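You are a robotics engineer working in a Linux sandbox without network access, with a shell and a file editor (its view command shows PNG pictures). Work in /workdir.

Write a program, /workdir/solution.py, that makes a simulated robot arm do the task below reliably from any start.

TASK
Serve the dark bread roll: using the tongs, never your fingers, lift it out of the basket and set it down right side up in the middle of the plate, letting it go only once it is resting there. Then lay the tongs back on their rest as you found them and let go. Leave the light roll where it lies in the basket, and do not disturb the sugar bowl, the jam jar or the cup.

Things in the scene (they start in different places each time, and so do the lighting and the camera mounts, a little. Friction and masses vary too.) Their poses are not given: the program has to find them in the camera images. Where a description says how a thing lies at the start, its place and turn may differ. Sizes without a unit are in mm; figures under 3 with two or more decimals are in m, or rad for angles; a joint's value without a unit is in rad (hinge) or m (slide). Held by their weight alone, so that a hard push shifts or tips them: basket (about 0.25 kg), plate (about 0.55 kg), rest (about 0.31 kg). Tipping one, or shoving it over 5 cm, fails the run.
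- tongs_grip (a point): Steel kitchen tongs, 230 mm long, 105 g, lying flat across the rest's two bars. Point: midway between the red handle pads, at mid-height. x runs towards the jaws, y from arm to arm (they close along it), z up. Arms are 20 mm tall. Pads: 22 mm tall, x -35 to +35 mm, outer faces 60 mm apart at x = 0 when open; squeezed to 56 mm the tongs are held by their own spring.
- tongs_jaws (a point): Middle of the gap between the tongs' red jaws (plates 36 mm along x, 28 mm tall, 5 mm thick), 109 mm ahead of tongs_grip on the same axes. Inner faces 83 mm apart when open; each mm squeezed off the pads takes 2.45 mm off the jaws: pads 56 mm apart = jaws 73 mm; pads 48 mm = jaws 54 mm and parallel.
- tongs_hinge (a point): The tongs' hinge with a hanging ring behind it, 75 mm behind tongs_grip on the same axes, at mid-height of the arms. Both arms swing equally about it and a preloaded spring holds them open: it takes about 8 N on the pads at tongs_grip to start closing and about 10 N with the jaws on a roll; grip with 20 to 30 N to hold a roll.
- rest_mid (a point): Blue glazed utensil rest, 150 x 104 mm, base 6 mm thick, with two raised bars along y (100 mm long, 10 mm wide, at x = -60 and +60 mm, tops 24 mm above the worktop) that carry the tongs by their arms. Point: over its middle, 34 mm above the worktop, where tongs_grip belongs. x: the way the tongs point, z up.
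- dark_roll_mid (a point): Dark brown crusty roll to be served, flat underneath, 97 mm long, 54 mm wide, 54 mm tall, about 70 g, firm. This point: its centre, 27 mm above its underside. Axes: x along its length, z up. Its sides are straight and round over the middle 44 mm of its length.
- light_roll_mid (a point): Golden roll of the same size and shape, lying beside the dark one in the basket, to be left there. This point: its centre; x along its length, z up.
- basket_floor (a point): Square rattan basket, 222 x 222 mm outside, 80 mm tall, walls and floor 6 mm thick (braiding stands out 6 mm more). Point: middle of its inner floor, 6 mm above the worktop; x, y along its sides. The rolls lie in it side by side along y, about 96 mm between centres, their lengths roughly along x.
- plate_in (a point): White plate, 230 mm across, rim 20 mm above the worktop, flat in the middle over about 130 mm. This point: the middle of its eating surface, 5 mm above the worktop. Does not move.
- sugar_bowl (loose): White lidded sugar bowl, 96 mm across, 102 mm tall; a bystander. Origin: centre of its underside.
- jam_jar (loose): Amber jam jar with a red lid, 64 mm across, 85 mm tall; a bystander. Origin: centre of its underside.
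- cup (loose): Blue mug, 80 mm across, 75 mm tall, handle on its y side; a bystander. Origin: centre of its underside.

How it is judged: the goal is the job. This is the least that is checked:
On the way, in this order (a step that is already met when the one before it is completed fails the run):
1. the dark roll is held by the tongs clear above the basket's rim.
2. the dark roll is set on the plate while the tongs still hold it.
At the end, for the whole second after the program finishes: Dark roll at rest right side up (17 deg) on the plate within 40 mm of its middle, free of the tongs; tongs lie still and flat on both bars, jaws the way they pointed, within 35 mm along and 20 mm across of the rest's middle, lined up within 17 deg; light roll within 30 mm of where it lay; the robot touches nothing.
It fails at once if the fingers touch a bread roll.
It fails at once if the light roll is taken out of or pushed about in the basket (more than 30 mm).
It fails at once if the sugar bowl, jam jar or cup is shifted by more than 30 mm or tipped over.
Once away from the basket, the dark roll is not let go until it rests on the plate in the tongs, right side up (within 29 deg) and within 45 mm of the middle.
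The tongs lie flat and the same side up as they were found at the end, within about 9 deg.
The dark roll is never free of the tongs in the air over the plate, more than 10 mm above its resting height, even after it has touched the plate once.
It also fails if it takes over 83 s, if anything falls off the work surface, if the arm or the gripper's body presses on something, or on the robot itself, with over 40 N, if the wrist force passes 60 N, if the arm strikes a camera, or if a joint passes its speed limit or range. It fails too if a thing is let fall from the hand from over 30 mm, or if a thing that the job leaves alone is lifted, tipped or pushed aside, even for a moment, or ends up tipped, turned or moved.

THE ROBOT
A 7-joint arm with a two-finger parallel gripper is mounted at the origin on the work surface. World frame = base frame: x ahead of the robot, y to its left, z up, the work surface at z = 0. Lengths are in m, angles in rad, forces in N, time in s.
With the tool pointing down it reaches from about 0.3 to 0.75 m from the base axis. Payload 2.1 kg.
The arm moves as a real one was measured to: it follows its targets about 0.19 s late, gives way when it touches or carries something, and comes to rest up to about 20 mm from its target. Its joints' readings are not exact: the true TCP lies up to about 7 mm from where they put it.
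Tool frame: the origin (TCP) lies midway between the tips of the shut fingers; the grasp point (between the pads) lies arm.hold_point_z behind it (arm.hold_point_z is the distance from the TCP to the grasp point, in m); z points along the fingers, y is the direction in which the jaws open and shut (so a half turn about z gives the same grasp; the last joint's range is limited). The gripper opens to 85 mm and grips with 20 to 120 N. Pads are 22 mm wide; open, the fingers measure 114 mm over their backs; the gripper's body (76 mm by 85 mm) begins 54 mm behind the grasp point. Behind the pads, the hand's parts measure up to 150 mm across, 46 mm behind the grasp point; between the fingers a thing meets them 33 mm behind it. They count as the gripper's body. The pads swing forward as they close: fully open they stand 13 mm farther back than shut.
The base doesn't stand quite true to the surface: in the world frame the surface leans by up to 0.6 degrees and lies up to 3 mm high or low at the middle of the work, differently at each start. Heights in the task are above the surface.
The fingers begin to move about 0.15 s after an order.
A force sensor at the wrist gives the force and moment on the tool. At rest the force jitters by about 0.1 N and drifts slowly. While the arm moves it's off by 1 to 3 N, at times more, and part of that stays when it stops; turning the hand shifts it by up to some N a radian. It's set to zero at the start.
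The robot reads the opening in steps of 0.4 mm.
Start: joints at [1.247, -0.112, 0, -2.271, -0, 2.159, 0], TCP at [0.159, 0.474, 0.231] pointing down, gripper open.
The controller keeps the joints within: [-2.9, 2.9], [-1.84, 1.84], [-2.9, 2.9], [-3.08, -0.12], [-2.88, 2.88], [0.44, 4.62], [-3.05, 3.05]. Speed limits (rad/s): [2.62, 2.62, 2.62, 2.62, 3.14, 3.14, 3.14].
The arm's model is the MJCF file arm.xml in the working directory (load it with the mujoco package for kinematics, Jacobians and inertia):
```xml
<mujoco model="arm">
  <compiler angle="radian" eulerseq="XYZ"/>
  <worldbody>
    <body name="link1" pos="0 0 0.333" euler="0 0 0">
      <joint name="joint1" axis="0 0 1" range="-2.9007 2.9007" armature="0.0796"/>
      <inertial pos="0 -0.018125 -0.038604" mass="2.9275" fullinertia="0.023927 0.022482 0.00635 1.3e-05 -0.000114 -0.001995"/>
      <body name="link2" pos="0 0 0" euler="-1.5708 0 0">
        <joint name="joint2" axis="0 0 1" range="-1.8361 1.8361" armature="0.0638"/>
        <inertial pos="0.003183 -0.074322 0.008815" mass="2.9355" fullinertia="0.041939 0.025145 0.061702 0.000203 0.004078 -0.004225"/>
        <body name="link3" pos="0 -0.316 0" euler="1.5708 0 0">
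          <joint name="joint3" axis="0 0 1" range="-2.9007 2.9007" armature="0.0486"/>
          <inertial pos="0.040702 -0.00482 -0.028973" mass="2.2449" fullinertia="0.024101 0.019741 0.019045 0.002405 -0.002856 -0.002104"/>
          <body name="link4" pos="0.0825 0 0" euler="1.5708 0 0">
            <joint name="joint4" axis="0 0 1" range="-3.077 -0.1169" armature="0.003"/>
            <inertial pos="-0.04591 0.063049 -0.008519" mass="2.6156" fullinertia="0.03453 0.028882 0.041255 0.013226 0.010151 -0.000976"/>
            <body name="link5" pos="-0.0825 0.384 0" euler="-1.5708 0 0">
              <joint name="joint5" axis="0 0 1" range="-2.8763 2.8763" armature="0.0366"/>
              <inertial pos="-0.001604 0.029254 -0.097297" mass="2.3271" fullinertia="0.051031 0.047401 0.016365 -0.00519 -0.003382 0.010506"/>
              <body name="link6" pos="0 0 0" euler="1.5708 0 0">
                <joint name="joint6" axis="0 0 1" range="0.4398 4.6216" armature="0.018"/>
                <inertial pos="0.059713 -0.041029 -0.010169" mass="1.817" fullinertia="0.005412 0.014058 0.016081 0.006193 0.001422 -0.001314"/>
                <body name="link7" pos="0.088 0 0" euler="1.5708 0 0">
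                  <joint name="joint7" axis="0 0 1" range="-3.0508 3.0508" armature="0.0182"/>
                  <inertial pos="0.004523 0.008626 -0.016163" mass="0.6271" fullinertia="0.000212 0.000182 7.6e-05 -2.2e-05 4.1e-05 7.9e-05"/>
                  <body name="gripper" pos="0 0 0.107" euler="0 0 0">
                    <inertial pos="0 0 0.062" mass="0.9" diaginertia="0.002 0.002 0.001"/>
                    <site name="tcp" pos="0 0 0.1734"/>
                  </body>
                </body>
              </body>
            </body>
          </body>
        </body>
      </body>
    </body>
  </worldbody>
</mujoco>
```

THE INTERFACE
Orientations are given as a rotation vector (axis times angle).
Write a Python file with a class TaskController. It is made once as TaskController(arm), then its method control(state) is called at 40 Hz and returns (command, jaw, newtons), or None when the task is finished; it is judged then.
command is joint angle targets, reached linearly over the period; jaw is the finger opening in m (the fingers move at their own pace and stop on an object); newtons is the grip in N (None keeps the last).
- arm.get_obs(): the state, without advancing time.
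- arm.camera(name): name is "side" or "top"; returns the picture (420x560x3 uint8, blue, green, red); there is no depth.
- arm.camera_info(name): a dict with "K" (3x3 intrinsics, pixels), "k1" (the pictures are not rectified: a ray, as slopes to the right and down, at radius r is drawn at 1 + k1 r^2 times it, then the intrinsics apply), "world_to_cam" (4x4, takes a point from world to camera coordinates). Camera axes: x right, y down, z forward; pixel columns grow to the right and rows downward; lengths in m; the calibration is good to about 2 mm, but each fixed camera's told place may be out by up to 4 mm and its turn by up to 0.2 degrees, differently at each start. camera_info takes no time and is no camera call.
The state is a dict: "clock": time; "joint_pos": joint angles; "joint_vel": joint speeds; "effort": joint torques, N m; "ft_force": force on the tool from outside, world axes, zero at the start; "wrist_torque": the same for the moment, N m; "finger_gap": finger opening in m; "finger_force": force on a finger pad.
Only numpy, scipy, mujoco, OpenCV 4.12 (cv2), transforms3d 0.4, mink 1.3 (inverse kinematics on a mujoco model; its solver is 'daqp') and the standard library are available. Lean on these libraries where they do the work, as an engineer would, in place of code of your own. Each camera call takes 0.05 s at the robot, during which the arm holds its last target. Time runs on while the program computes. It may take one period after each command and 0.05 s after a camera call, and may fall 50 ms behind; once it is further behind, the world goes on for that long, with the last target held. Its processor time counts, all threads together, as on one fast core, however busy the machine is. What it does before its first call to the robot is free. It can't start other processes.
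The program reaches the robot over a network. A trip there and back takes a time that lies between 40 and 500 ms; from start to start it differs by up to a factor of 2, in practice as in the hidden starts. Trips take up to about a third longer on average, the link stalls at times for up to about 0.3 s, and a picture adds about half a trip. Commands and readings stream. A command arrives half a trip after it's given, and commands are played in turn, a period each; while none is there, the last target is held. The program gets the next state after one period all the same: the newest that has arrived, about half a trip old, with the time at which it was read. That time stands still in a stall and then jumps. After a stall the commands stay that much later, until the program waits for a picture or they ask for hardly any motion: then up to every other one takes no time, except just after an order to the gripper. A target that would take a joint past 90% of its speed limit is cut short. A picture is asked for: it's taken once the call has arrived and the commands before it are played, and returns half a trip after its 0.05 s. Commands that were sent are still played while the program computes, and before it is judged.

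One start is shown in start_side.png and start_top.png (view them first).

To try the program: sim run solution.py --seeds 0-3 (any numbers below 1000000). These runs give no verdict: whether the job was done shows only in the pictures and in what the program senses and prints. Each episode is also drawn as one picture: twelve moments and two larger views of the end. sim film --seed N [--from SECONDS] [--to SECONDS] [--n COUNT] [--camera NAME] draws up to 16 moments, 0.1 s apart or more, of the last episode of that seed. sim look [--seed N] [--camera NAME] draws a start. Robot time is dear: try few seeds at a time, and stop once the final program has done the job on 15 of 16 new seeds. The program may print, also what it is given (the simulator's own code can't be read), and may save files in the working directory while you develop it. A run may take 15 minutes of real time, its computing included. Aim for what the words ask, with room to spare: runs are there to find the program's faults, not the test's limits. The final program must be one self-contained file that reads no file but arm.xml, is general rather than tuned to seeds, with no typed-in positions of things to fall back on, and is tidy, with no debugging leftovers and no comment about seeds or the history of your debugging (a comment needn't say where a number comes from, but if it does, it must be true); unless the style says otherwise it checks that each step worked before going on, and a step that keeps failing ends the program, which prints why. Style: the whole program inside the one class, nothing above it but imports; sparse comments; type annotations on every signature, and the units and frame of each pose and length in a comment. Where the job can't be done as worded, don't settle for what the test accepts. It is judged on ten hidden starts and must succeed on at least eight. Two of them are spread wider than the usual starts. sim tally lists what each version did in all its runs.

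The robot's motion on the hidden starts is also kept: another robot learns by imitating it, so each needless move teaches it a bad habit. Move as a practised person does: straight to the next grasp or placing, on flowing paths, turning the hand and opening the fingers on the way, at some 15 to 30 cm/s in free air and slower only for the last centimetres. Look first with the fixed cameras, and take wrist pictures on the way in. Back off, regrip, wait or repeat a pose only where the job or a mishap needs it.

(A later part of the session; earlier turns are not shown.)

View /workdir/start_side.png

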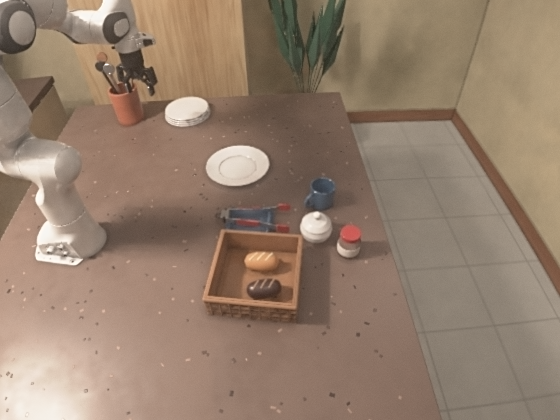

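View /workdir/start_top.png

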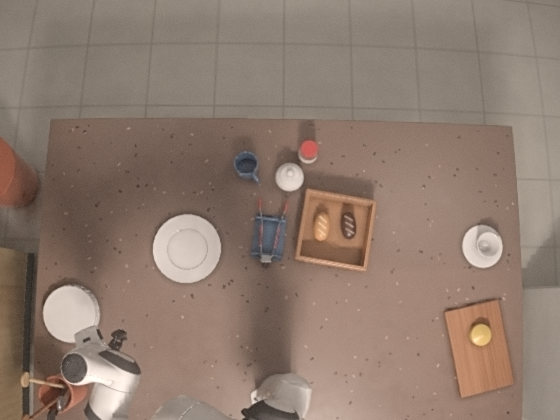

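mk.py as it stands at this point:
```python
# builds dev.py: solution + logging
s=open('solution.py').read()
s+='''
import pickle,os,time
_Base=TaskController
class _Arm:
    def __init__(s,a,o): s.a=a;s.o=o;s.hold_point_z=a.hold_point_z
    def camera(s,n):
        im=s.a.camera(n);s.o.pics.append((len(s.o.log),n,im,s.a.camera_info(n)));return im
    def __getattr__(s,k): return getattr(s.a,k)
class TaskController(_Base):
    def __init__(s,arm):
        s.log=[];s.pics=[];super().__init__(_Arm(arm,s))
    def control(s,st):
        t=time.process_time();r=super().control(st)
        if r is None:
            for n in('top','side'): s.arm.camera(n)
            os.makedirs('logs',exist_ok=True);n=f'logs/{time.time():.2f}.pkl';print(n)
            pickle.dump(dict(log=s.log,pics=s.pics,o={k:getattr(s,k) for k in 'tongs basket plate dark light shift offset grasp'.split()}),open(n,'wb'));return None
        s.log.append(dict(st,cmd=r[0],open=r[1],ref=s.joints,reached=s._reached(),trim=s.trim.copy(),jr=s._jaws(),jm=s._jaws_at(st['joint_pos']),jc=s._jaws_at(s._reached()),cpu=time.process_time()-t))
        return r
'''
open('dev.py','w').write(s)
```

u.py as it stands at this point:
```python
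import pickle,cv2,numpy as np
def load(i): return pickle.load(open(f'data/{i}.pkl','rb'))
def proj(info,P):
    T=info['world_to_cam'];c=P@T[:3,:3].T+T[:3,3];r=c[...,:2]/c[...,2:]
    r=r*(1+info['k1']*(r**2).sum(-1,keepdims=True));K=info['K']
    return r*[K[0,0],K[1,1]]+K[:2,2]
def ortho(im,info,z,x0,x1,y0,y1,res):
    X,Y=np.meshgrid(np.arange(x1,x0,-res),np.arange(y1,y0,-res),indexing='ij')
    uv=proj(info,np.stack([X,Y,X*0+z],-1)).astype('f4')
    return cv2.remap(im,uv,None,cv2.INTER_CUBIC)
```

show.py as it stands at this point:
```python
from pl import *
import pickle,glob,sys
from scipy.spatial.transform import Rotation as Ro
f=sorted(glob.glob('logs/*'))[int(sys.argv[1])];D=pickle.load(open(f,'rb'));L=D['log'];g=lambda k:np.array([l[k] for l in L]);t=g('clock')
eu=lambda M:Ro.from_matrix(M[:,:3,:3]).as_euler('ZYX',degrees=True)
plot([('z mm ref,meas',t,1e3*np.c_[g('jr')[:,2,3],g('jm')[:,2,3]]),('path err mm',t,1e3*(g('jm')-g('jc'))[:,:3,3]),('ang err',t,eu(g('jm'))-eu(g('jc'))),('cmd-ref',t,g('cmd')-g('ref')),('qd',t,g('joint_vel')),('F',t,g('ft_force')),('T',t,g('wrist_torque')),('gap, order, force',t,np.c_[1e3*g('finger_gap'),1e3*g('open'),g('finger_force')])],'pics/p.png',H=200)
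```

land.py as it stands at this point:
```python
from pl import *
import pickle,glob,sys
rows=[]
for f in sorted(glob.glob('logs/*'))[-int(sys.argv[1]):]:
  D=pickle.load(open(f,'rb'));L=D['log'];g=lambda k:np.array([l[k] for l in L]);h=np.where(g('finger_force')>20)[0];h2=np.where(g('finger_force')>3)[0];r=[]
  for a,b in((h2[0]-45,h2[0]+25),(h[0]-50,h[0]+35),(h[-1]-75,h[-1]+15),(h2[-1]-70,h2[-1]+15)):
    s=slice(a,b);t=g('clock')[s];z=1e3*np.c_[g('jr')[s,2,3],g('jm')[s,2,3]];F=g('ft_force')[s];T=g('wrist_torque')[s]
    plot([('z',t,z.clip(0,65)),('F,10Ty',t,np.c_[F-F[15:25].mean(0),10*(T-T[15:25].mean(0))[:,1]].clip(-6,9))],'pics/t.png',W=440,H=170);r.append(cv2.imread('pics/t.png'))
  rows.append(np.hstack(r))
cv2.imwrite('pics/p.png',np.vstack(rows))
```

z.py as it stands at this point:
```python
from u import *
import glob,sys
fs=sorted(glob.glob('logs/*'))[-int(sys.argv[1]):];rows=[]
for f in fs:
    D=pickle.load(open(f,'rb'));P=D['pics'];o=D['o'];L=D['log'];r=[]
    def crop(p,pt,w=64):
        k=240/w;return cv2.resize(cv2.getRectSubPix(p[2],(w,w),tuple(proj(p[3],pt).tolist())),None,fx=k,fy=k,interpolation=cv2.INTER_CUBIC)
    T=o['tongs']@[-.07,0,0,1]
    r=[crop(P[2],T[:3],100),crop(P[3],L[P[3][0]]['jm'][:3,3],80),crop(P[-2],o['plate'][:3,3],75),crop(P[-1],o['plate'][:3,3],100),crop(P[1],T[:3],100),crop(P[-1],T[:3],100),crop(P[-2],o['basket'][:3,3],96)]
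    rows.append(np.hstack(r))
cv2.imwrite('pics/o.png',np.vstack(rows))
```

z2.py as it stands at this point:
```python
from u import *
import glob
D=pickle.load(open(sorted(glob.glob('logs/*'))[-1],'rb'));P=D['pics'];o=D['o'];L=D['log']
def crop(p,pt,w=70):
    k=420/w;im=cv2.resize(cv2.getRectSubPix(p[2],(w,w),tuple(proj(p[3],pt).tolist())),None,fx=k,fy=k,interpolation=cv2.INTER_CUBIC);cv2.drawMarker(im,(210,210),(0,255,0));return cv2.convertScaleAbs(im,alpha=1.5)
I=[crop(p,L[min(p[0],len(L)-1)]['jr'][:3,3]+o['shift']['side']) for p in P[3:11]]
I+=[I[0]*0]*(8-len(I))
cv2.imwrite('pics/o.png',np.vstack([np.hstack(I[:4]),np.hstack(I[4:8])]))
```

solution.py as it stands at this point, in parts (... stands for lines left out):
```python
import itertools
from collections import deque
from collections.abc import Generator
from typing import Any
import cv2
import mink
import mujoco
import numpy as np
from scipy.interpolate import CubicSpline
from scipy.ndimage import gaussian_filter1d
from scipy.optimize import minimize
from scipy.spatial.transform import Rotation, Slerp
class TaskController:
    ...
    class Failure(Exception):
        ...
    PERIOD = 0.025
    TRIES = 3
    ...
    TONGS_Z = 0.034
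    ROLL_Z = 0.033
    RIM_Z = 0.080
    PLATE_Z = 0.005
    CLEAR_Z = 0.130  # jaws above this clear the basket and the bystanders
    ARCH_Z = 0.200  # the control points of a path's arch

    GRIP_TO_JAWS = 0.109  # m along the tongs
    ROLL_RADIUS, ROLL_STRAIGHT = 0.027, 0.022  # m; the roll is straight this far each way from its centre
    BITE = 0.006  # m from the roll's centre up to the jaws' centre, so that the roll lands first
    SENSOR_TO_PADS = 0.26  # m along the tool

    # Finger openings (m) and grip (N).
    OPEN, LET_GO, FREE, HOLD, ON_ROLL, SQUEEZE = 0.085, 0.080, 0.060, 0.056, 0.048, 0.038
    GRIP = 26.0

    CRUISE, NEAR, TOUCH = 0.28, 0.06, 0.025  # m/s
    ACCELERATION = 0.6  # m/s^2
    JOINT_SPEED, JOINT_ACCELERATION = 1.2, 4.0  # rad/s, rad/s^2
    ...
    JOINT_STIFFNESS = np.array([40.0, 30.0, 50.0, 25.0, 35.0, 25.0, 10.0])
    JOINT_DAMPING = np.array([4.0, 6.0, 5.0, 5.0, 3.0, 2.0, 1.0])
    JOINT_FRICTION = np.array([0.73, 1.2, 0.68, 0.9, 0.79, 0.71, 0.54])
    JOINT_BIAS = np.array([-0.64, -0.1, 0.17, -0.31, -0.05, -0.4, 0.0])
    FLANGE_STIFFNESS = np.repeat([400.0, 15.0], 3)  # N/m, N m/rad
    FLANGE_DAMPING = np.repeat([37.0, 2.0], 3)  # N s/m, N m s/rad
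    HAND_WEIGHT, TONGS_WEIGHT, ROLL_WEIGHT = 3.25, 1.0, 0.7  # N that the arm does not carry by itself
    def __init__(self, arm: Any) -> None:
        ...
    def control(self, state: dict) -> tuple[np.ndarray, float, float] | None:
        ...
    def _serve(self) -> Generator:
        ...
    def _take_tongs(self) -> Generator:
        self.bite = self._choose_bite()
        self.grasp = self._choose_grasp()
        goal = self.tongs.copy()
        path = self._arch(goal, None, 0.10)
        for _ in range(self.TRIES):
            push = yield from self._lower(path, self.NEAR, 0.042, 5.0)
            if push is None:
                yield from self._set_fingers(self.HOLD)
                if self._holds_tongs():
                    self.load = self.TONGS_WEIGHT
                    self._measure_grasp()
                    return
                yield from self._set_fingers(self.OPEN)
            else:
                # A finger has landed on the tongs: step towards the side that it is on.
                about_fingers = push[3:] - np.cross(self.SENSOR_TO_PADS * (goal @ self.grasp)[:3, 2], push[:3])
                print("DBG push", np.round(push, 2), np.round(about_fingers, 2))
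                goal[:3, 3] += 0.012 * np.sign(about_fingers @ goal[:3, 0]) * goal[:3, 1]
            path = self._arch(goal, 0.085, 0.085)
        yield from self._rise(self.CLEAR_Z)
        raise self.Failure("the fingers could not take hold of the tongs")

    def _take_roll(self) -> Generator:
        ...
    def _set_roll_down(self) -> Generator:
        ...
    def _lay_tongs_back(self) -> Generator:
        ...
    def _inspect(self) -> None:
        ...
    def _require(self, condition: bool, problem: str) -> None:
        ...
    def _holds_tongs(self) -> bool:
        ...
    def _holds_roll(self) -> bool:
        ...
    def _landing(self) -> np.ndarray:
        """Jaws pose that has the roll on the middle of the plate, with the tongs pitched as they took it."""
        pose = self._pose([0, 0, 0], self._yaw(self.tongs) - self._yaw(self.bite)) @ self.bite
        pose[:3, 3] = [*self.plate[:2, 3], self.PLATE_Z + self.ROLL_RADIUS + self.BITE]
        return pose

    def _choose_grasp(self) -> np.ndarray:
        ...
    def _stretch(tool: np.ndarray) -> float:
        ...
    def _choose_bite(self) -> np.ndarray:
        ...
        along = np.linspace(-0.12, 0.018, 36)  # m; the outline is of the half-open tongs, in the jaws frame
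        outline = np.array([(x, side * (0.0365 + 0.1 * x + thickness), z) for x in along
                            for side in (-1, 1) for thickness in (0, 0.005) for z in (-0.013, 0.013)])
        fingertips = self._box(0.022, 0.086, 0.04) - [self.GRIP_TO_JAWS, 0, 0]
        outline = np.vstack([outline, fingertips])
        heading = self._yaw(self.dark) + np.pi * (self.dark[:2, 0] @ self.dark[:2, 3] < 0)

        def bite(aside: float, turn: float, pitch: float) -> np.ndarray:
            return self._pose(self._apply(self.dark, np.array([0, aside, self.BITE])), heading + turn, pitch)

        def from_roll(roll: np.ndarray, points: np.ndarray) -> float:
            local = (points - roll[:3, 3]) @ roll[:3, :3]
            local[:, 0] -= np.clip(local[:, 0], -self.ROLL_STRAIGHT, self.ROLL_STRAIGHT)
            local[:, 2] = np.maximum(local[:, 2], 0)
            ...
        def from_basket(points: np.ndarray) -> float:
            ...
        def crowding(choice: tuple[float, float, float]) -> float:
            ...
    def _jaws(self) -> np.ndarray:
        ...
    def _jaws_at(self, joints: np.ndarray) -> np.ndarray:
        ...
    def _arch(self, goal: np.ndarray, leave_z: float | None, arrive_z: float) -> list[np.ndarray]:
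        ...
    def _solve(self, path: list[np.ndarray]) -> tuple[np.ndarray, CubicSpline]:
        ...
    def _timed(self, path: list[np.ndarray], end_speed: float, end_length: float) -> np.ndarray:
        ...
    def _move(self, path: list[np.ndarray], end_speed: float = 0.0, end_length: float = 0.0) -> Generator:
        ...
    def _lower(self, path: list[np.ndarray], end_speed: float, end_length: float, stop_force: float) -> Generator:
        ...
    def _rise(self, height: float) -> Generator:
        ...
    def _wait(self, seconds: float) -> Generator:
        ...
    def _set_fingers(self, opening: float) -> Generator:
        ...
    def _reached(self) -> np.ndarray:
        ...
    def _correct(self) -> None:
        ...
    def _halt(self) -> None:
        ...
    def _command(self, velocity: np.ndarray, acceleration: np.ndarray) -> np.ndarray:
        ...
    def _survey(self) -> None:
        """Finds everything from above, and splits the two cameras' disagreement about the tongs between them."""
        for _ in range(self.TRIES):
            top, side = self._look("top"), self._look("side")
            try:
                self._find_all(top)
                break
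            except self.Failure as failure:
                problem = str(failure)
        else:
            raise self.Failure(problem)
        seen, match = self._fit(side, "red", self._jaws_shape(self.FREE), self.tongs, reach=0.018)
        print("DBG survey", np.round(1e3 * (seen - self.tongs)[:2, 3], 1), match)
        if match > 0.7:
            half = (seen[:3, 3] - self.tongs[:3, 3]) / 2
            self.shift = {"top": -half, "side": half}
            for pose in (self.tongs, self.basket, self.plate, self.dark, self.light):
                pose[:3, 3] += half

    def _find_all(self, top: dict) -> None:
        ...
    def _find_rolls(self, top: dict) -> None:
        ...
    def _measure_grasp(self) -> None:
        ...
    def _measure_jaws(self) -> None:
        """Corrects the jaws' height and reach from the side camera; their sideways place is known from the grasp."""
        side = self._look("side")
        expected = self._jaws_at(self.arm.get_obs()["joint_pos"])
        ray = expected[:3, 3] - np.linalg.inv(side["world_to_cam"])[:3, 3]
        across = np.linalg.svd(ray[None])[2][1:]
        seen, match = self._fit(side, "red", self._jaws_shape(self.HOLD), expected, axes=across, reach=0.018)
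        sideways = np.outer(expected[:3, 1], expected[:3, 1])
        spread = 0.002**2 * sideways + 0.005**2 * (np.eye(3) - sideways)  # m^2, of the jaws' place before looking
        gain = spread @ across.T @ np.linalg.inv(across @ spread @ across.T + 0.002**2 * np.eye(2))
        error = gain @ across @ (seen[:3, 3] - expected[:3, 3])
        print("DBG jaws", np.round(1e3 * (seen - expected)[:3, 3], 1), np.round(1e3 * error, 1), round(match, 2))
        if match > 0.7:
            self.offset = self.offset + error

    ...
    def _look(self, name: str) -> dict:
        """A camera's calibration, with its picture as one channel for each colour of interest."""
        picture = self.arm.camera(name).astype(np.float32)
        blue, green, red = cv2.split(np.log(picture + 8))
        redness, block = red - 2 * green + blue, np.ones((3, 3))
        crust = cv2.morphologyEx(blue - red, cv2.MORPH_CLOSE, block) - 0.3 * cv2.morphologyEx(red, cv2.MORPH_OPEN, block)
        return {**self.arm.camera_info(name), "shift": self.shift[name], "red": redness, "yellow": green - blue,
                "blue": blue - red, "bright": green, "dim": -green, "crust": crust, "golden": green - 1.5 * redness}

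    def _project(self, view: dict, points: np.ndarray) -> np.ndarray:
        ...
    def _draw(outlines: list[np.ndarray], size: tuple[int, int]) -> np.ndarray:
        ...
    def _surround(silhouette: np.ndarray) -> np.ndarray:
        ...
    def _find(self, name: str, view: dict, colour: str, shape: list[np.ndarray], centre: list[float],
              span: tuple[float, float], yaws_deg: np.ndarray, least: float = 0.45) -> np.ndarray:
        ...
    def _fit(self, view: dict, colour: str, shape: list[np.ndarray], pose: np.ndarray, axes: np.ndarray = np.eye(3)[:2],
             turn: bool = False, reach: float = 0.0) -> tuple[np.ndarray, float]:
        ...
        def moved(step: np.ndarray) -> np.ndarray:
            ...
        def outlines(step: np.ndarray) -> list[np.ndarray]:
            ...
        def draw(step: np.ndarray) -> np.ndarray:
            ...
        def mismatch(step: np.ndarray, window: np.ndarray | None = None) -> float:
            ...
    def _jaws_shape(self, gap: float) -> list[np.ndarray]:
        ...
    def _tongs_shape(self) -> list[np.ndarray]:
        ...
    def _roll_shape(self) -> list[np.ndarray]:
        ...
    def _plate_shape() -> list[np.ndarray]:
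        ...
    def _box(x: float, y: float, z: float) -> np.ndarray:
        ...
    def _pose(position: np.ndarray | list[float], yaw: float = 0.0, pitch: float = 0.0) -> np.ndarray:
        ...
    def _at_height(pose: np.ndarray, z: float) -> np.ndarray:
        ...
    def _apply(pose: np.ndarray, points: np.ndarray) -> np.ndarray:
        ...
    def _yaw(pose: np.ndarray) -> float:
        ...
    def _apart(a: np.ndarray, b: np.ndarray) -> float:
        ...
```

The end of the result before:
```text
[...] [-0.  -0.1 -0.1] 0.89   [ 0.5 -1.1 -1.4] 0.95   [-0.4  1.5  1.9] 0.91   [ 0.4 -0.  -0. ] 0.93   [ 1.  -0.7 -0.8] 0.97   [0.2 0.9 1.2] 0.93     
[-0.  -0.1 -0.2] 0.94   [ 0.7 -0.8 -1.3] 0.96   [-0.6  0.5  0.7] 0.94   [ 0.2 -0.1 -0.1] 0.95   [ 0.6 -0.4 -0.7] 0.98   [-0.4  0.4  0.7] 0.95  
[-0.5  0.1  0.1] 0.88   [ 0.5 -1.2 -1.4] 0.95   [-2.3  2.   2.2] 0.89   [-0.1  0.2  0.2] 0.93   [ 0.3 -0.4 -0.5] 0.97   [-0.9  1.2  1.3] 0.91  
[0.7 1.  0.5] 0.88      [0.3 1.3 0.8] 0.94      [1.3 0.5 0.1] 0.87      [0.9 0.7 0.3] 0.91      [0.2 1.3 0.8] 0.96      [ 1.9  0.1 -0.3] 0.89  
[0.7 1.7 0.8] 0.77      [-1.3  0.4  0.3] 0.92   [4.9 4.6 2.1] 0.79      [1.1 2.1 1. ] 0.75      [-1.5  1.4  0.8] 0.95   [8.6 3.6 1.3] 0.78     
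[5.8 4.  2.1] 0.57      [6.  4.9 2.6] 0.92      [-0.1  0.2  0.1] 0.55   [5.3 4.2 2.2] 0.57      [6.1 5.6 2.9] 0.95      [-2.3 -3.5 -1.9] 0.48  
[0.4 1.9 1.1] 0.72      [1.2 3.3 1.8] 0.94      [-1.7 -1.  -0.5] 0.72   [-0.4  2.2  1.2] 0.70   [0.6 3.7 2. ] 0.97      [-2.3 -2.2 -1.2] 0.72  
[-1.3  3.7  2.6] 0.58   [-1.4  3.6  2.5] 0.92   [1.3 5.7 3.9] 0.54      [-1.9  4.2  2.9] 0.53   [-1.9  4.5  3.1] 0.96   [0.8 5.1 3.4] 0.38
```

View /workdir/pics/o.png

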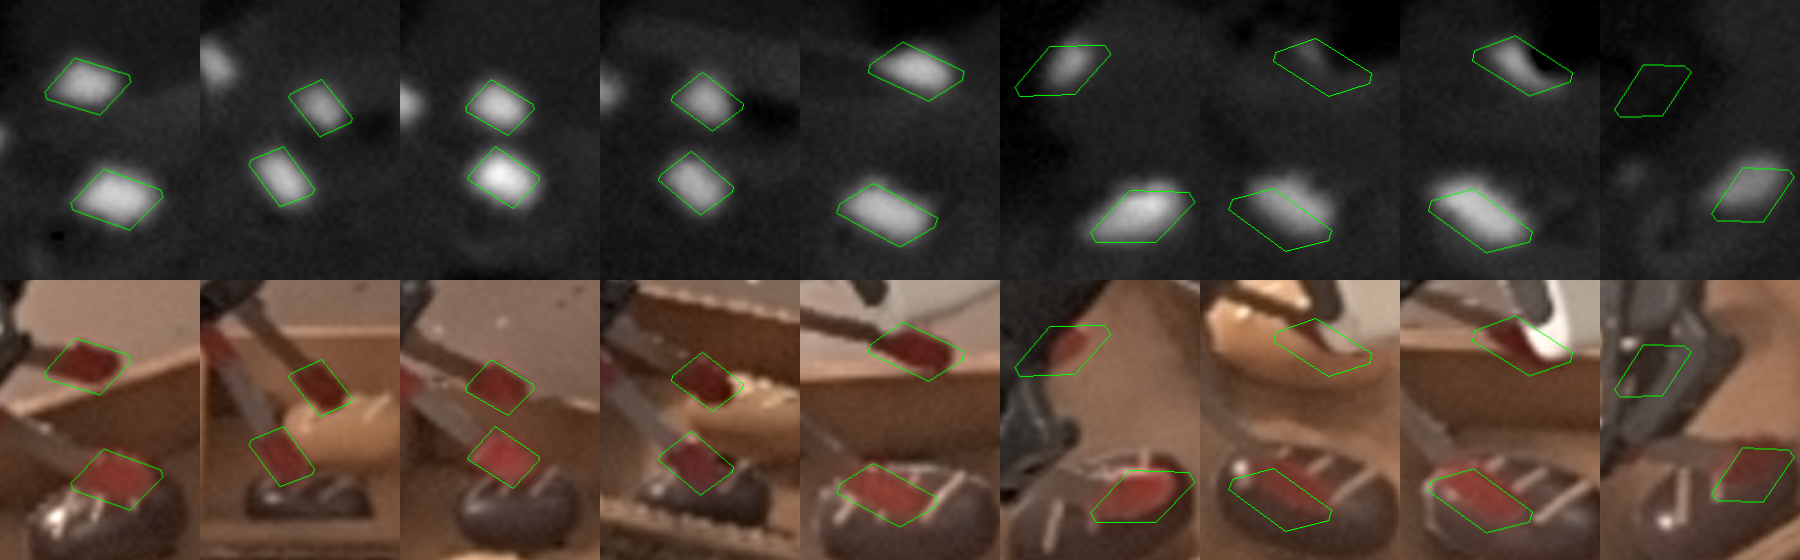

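```bash
cd /workdir; python - <<'E'
s=open('solution.py').read()
def rep(a,b):
    global s
    assert a in s,a
    s=s.replace(a,b)
rep('cv2.MORPH_CLOSE, block) - 0.3 *','cv2.MORPH_CLOSE, block) - 0.1 *');rep('morphologyEx(blue - red, cv2.MORPH_CLOSE','morphologyEx(blue - green, cv2.MORPH_CLOSE')
rep('''"golden": green - 1.5 * redness}''','''"golden": green - 1.5 * redness,
                "vivid red": picture @ np.float32([1, -2, 1])}''')
rep('''        seen, match = self._fit(side, "red", self._jaws_shape(self.HOLD), expected, axes=across, reach=0.018)
''','''        fits = [self._fit(side, "vivid red", [jaw], expected, axes=across, reach=0.012) for jaw in self._jaws_shape(self.HOLD)]
        seen, match = max(fits, key=lambda fit: fit[1])  # the hand may hide one jaw
''')
rep("0.002**2 * sideways + 0.005**2","0.003**2 * sideways + 0.004**2");rep("0.002**2 * np.eye(2)","0.0015**2 * np.eye(2)")
rep('''        if match > 0.7:
            self.offset = self.offset + error''','''        if match > 0.85:
            self.offset = self.offset + error''')
rep("np.array([0, aside, self.BITE])), heading","np.array([0, aside, self.BITE])) - self.BITE_BACK * ahead, heading")
rep("\n        def bite(aside","        ahead = np.array([np.cos(heading), np.sin(heading), 0.0])\n\n        def bite(aside")
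rep("    SENSOR_TO_PADS","    BITE_BACK = 0.008  # m behind the roll's centre: the jaws pinch hardest at their tips, and the roll must balance there\n    SENSOR_TO_PADS")
rep("self.PLATE_Z + self.ROLL_RADIUS + self.BITE]\n","self.PLATE_Z + self.ROLL_RADIUS + self.BITE]\n        pose[:2, 3] -= self.BITE_BACK * self.tongs[:2, 0]\n")
open('solution.py','w').write(s)
E
python mk.py; cp dev.py dev2.py; cat >> dev2.py <<'E'
_B2=TaskController
class TaskController(_B2):
    def _lay_tongs_back(s):
        if s._apart(s._jaws(),s.plate)>.04: yield from super()._lay_tongs_back();return
        base=s._jaws();base[:2,3]+=s.BITE_BACK*s.tongs[:2,0];base[2,3]-=s.BITE
        for dx,dz in [(-8,12),(-2,12),(-14,12),(-8,6),(-2,6),(-14,6),(-8,1),(-2,1),(-14,1),(4,1),(4,6),(-20,6),(4,12),(-20,12)]:
            g=base.copy();g[:2,3]+=dx*1e-3*s.tongs[:2,0];g[2,3]+=dz*1e-3
            yield from s._move([s._jaws(),g]);yield from s._set_fingers(s.SQUEEZE);s.arm.camera('side')
            yield from s._rise(g[2,3]+.018);s.arm.camera('side');yield from s._rise(g[2,3]);yield from s._set_fingers(s.HOLD)
            if s.state['clock']>77:break
        yield from s._wait(.1)
    def _inspect(s):pass
E
sim run dev2.py --seeds 9-9; cat > z2.py <<'E'
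from u import *
import glob
D=pickle.load(open(sorted(glob.glob('logs/*'))[-1],'rb'));P=D['pics'];o=D['o'];L=D['log']
def crop(p,pt,w=44):
    k=280/w;im=cv2.resize(cv2.getRectSubPix(p[2],(w,w),tuple(proj(p[3],pt).tolist())),None,fx=k,fy=k,interpolation=cv2.INTER_CUBIC);return im
I=[crop(p,np.r_[o['plate'][:2,3],.04]) for p in P[4:-2]];print(len(I))
I+=[I[0]*0]*(30-len(I))
cv2.imwrite('pics/o.png',np.vstack([np.hstack(I[6*r:6*r+6]) for r in range(5)]))
E
python z2.py
```

View /workdir/pics/o.png

```text
seed 9: ran (62.65 s, 0.38 s of it while the program computed)
  peaks (forces smoothed over 0.04 s; joint_speed as a share of its limit): {'wrist_N': 5.09, 'joint_speed': 0.46}
  printed:
    DBG survey [-9.7 -0.2] 0.9583243131637573
    DBG gaps [11. 24.  9.] [ 0.  0. 44.]
    DBG lean 14.0
    DBG grasp [-0.5 -0.6 -3.7] 0.96 moved [2.1 0.2]
    DBG jaws [5.7 5.3 2.7] [4.9 3.5 3.7] 0.96
    The roll is served and the tongs are back on their rest.
    logs/1799214638.49.pkl
seed 9 drawn, picture: /workdir/pics/film_40_9.png
1 run
28
```

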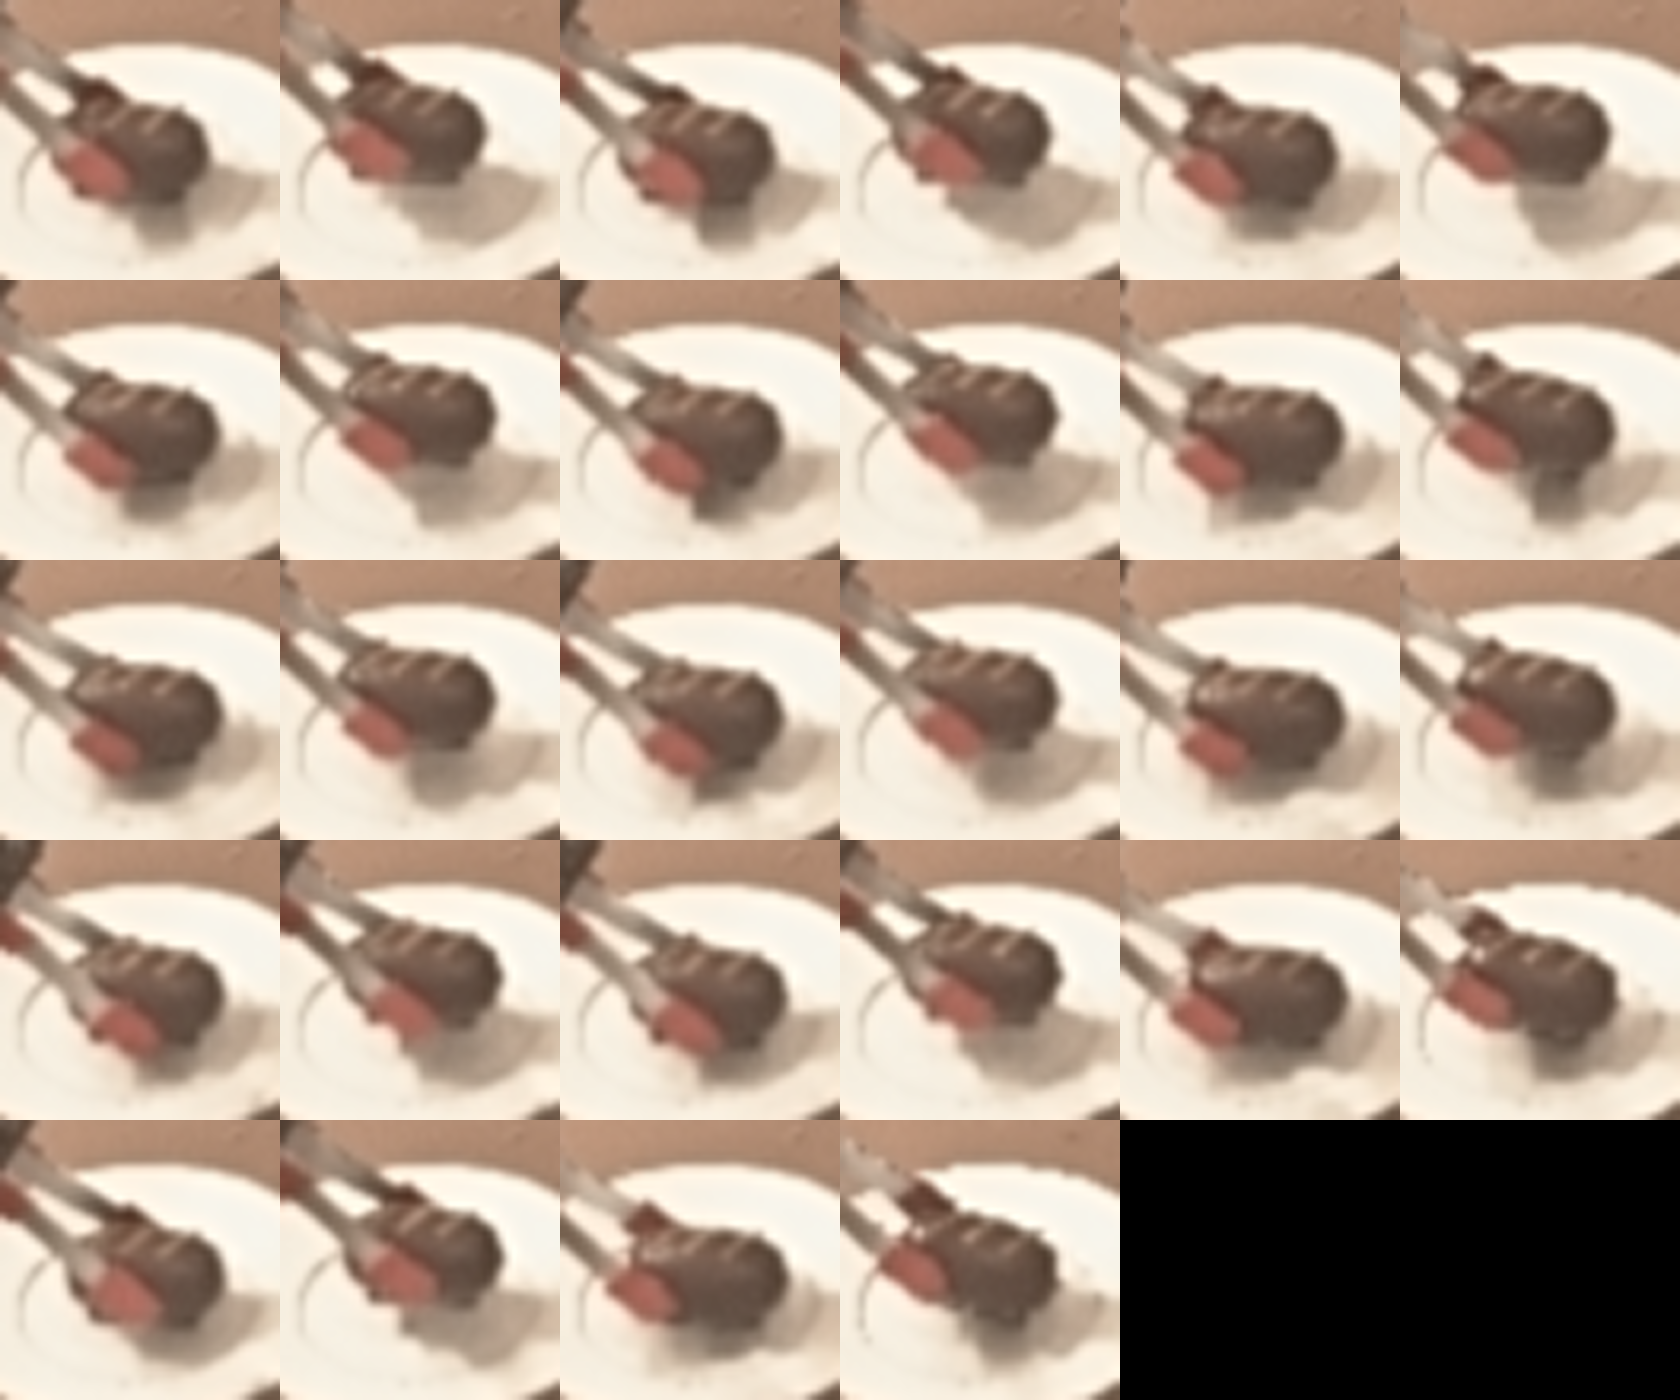

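```bash
cd /workdir; cat > v4.py <<'E'
from u import *
import glob
from solution import TaskController as TC
np.set_printoptions(precision=1,suppress=True,linewidth=200)
class A:
    def camera(s,n):return s.p[2]
    def camera_info(s,n):return s.p[3]
c=TC(A())
def view(p):c.arm.p=p;return c._look(p[1])
fs=sorted(glob.glob('logs/*'))
for f in fs[:-1]:
    D=pickle.load(open(f,'rb'));P=D['pics'];L=D['log'];o=D['o'];c.shift=o['shift'];c.basket=o['basket'];c._find_rolls(view(P[0]))
    v=view(P[1]);r,m=c._fit(v,'crust',c._roll_shape(),c.dark);print(f[-8:],'y',round(c.dark[1,3],2),'roll side-top',1e3*(r-c.dark)[:2,3],round(m,2),end=' ')
    if len(P)>8:
      for k in(4,5):
        p=P[k];e=L[p[0]]['jm'];v=view(p);s,m=c._fit(v,'vivid red',c._jaws_shape(.056 if k==4 else .047)[:1],e,reach=.012);print('jaw',1e3*(s-e)[:2,3],round(m,2),'rel roll',1e3*(s-r)[:2,3]@r[:2,:2],end=' ')
    print()
D=pickle.load(open(fs[-1],'rb'));P=D['pics'];L=D['log'];o=D['o'];c.shift=o['shift'];XZ=np.eye(3)[[0,2]]
for p,q in zip(P[4:-2:2],P[5:-2:2]):
    e=L[p[0]]['jm'];out=[]
    for pp in(p,q):
        v=view(pp);e=L[pp[0]]['jm'];s,m=c._fit(v,'vivid red',c._jaws_shape(.047)[:1],e,axes=XZ,reach=.012)
        v['f']=v['crust']*0+np.clip(-v['bright'],-5,-4.5);best=max(((*c._fit(v,'f',c._roll_shape(),c._pose(s[:3,3]+[.015,0,-.006],c._yaw(e),np.radians(t)),axes=XZ)[::-1],t) for t in range(-15,31,3)),key=lambda a:a[0])
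        out+=[1e3*(s-best[1])[[0,2],3],best[2]]
    print(*out)
E
python v4.py
```

```text
1.55.pkl y -0.14 roll side-top [ 3.9 -5.3] 0.86 
3.15.pkl y 0.24 roll side-top [-1.5  6.3] 0.74 
2.46.pkl y 0.25 roll side-top [2.8 5.5] 0.92 
0.58.pkl y 0.15 roll side-top [0.7 4.2] 0.68 
5.50.pkl y -0.27 roll side-top [-0.1 -3.2] 0.92 jaw [-0.5  0.1] 0.96 rel roll [-0.7  5. ] jaw [20.2 17.9] 0.28 rel roll [18.6 24.3] 
0.64.pkl y -0.38 roll side-top [1.7 4.3] 0.89 jaw [-6.   1.6] 0.94 rel roll [-7.8  2.3] jaw [-4.4  0.5] 0.94 rel roll [-6.8  0.1] 
0.34.pkl y -0.34 roll side-top [-0.1  3.8] 0.89 jaw [6.3 7.2] 0.93 rel roll [5.  6.6] jaw [4.1 6.9] 0.95 rel roll [3. 5.] 
7.80.pkl y -0.36 roll side-top [5.4 3.9] 0.9 jaw [1.  4.8] 0.97 rel roll [-4.5  0.1] jaw [2.4 4.3] 0.96 rel roll [-3.1  0. ] 
3.91.pkl y -0.24 roll side-top [2.9 3.8] 0.86 jaw [-3.8  7.4] 0.88 rel roll [-5.3  7.7] jaw [-0.1  6.6] 0.9 rel roll [-2.1  5.2] 
7.92.pkl y -0.34 roll side-top [-0.1  3.8] 0.89 jaw [6.3 7.2] 0.93 rel roll [5.  6.6] jaw [4.1 6.9] 0.95 rel roll [3. 5.] 
[-14.1   7.6] 30 [-11.7   5.3] 27
[-9.8  6. ] 30 [-7.6  2.7] 24
[-19.2   8. ] 24 [-18.5   6.6] 15
[-17.    5.6] 18 [-15.1   3.8] 12
[-12.9   4.6] 21 [-11.9   2.7] 12
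[-23.    8.1] -9 [-21.8  11.3] 24
[-17.5   9.2] -15 [-15.4   3.3] 9
[-11.5   3.9] 12 [-11.2   2.1] 9
[-22.6   9.3] -15 [-20.5   9.3] 15
[-7.1  2.5] 21 [-5.4 -1.1] 18
[-9.2  4.3] 30 [-6.   0.3] 24
[-26.    9.6] 12 [-24.8  14.5] 30
[-7.   5.2] 30 [-6.2  3.9] 27
[-26.7  13.1] 18 [-25.   18.8] 30
```

```bash
cd /workdir; sed -i 's/BITE = 0.006/BITE = 0.005/' solution.py; python mk.py; for p in "3 0.016" "12 -0.017"; do set -- $p; cp dev.py dev2.py; cat >> dev2.py <<E
_B2=TaskController
class TaskController(_B2):
    def _survey(s):
        super()._survey(); s.offset=np.array([0,$2,0])
E
sim run dev2.py --seeds $1-$1; done; python show.py -1
```

View /workdir/pics/p.png

```text
seed 3: ran (23.22 s, 0.35 s of it while the program computed)
  peaks (forces smoothed over 0.04 s; joint_speed as a share of its limit): {'wrist_N': 9.78, 'joint_speed': 0.46}
  printed:
    DBG survey [-0.9 -2.2] 0.9433644413948059
    DBG gaps [11. 22.  9.] [ 0.  0. 50.]
    DBG lean 10.0
    DBG push [-3.86 -0.04 11.09  0.76  0.35  0.16] [ 0.86 -0.15  0.19]
    DBG push [-3.09 -0.19 11.02  0.57  0.34  0.16] [0.7  0.04 0.19]
    DBG grasp [  2.6 -24.   -5.1] 0.94 moved [ 8.9 -0.2]
    DBG jaws [0.  6.9 5.4] [0.2 4.5 6.2] 0.97
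    DBG inspect [ 8.8 -0.2] [5.2 0.4] 0.929873526096344
    The roll is served and the tongs are back on their rest.
    logs/1799214715.30.pkl
seed 3 drawn, picture: /workdir/pics/film_41_3.png
1 run
seed 12: ran (22.87 s, 0.28 s of it while the program computed)
  peaks (forces smoothed over 0.04 s; joint_speed as a share of its limit): {'wrist_N': 11.38, 'joint_speed': 0.37}
  printed:
    DBG survey [-7.2  0.4] 0.9480175971984863
    DBG gaps [11. 24.  9.] [ 0.  0. 44.]
    DBG lean 10.0
    DBG push [-3.1   0.35 10.53 -0.69  0.3  -0.13] [-0.79 -0.01 -0.15]
    DBG push [-2.38  0.35  9.27 -0.38  0.21 -0.09] [-0.47  0.02 -0.11]
    DBG grasp [ 9.2 21.3 -4.4] 0.94 moved [10.  -3.1]
    DBG jaws [ 3.8  0.1 -0.7] [ 3.4  0.1 -0.6] 0.97
    DBG inspect [ 3.1 -0.2] [4.9 0.7] 0.9396035671234131
    The roll is served and the tongs are back on their rest.
    logs/1799214743.68.pkl
seed 12 drawn, picture: /workdir/pics/film_42_12.png
1 run
```

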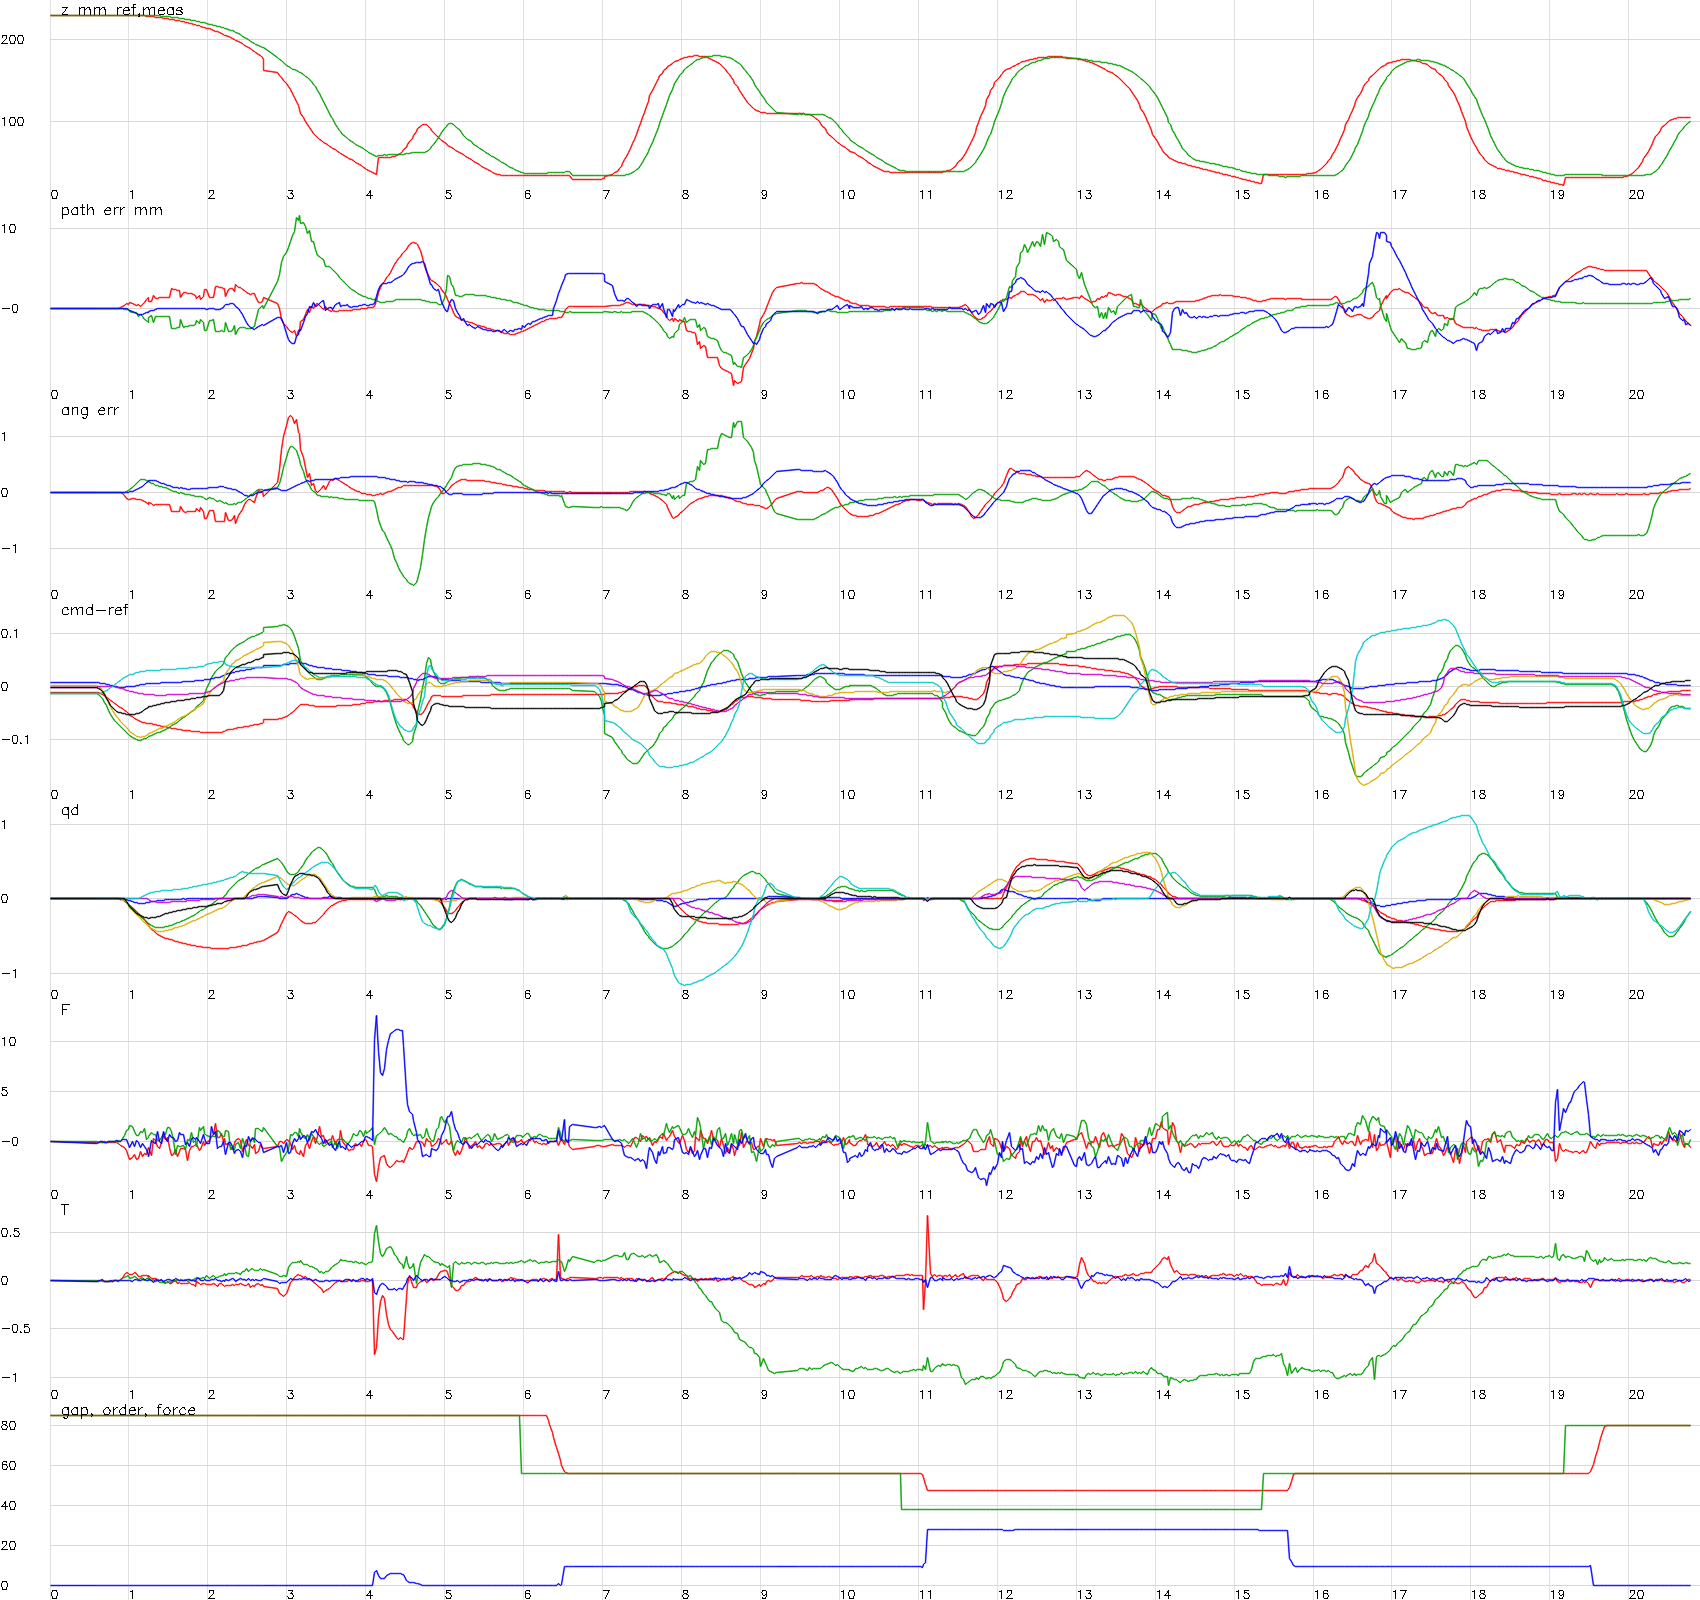

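```bash
cd /workdir; python land.py 2; python z.py 2
```

View /workdir/pics/p.png

View /workdir/pics/o.png

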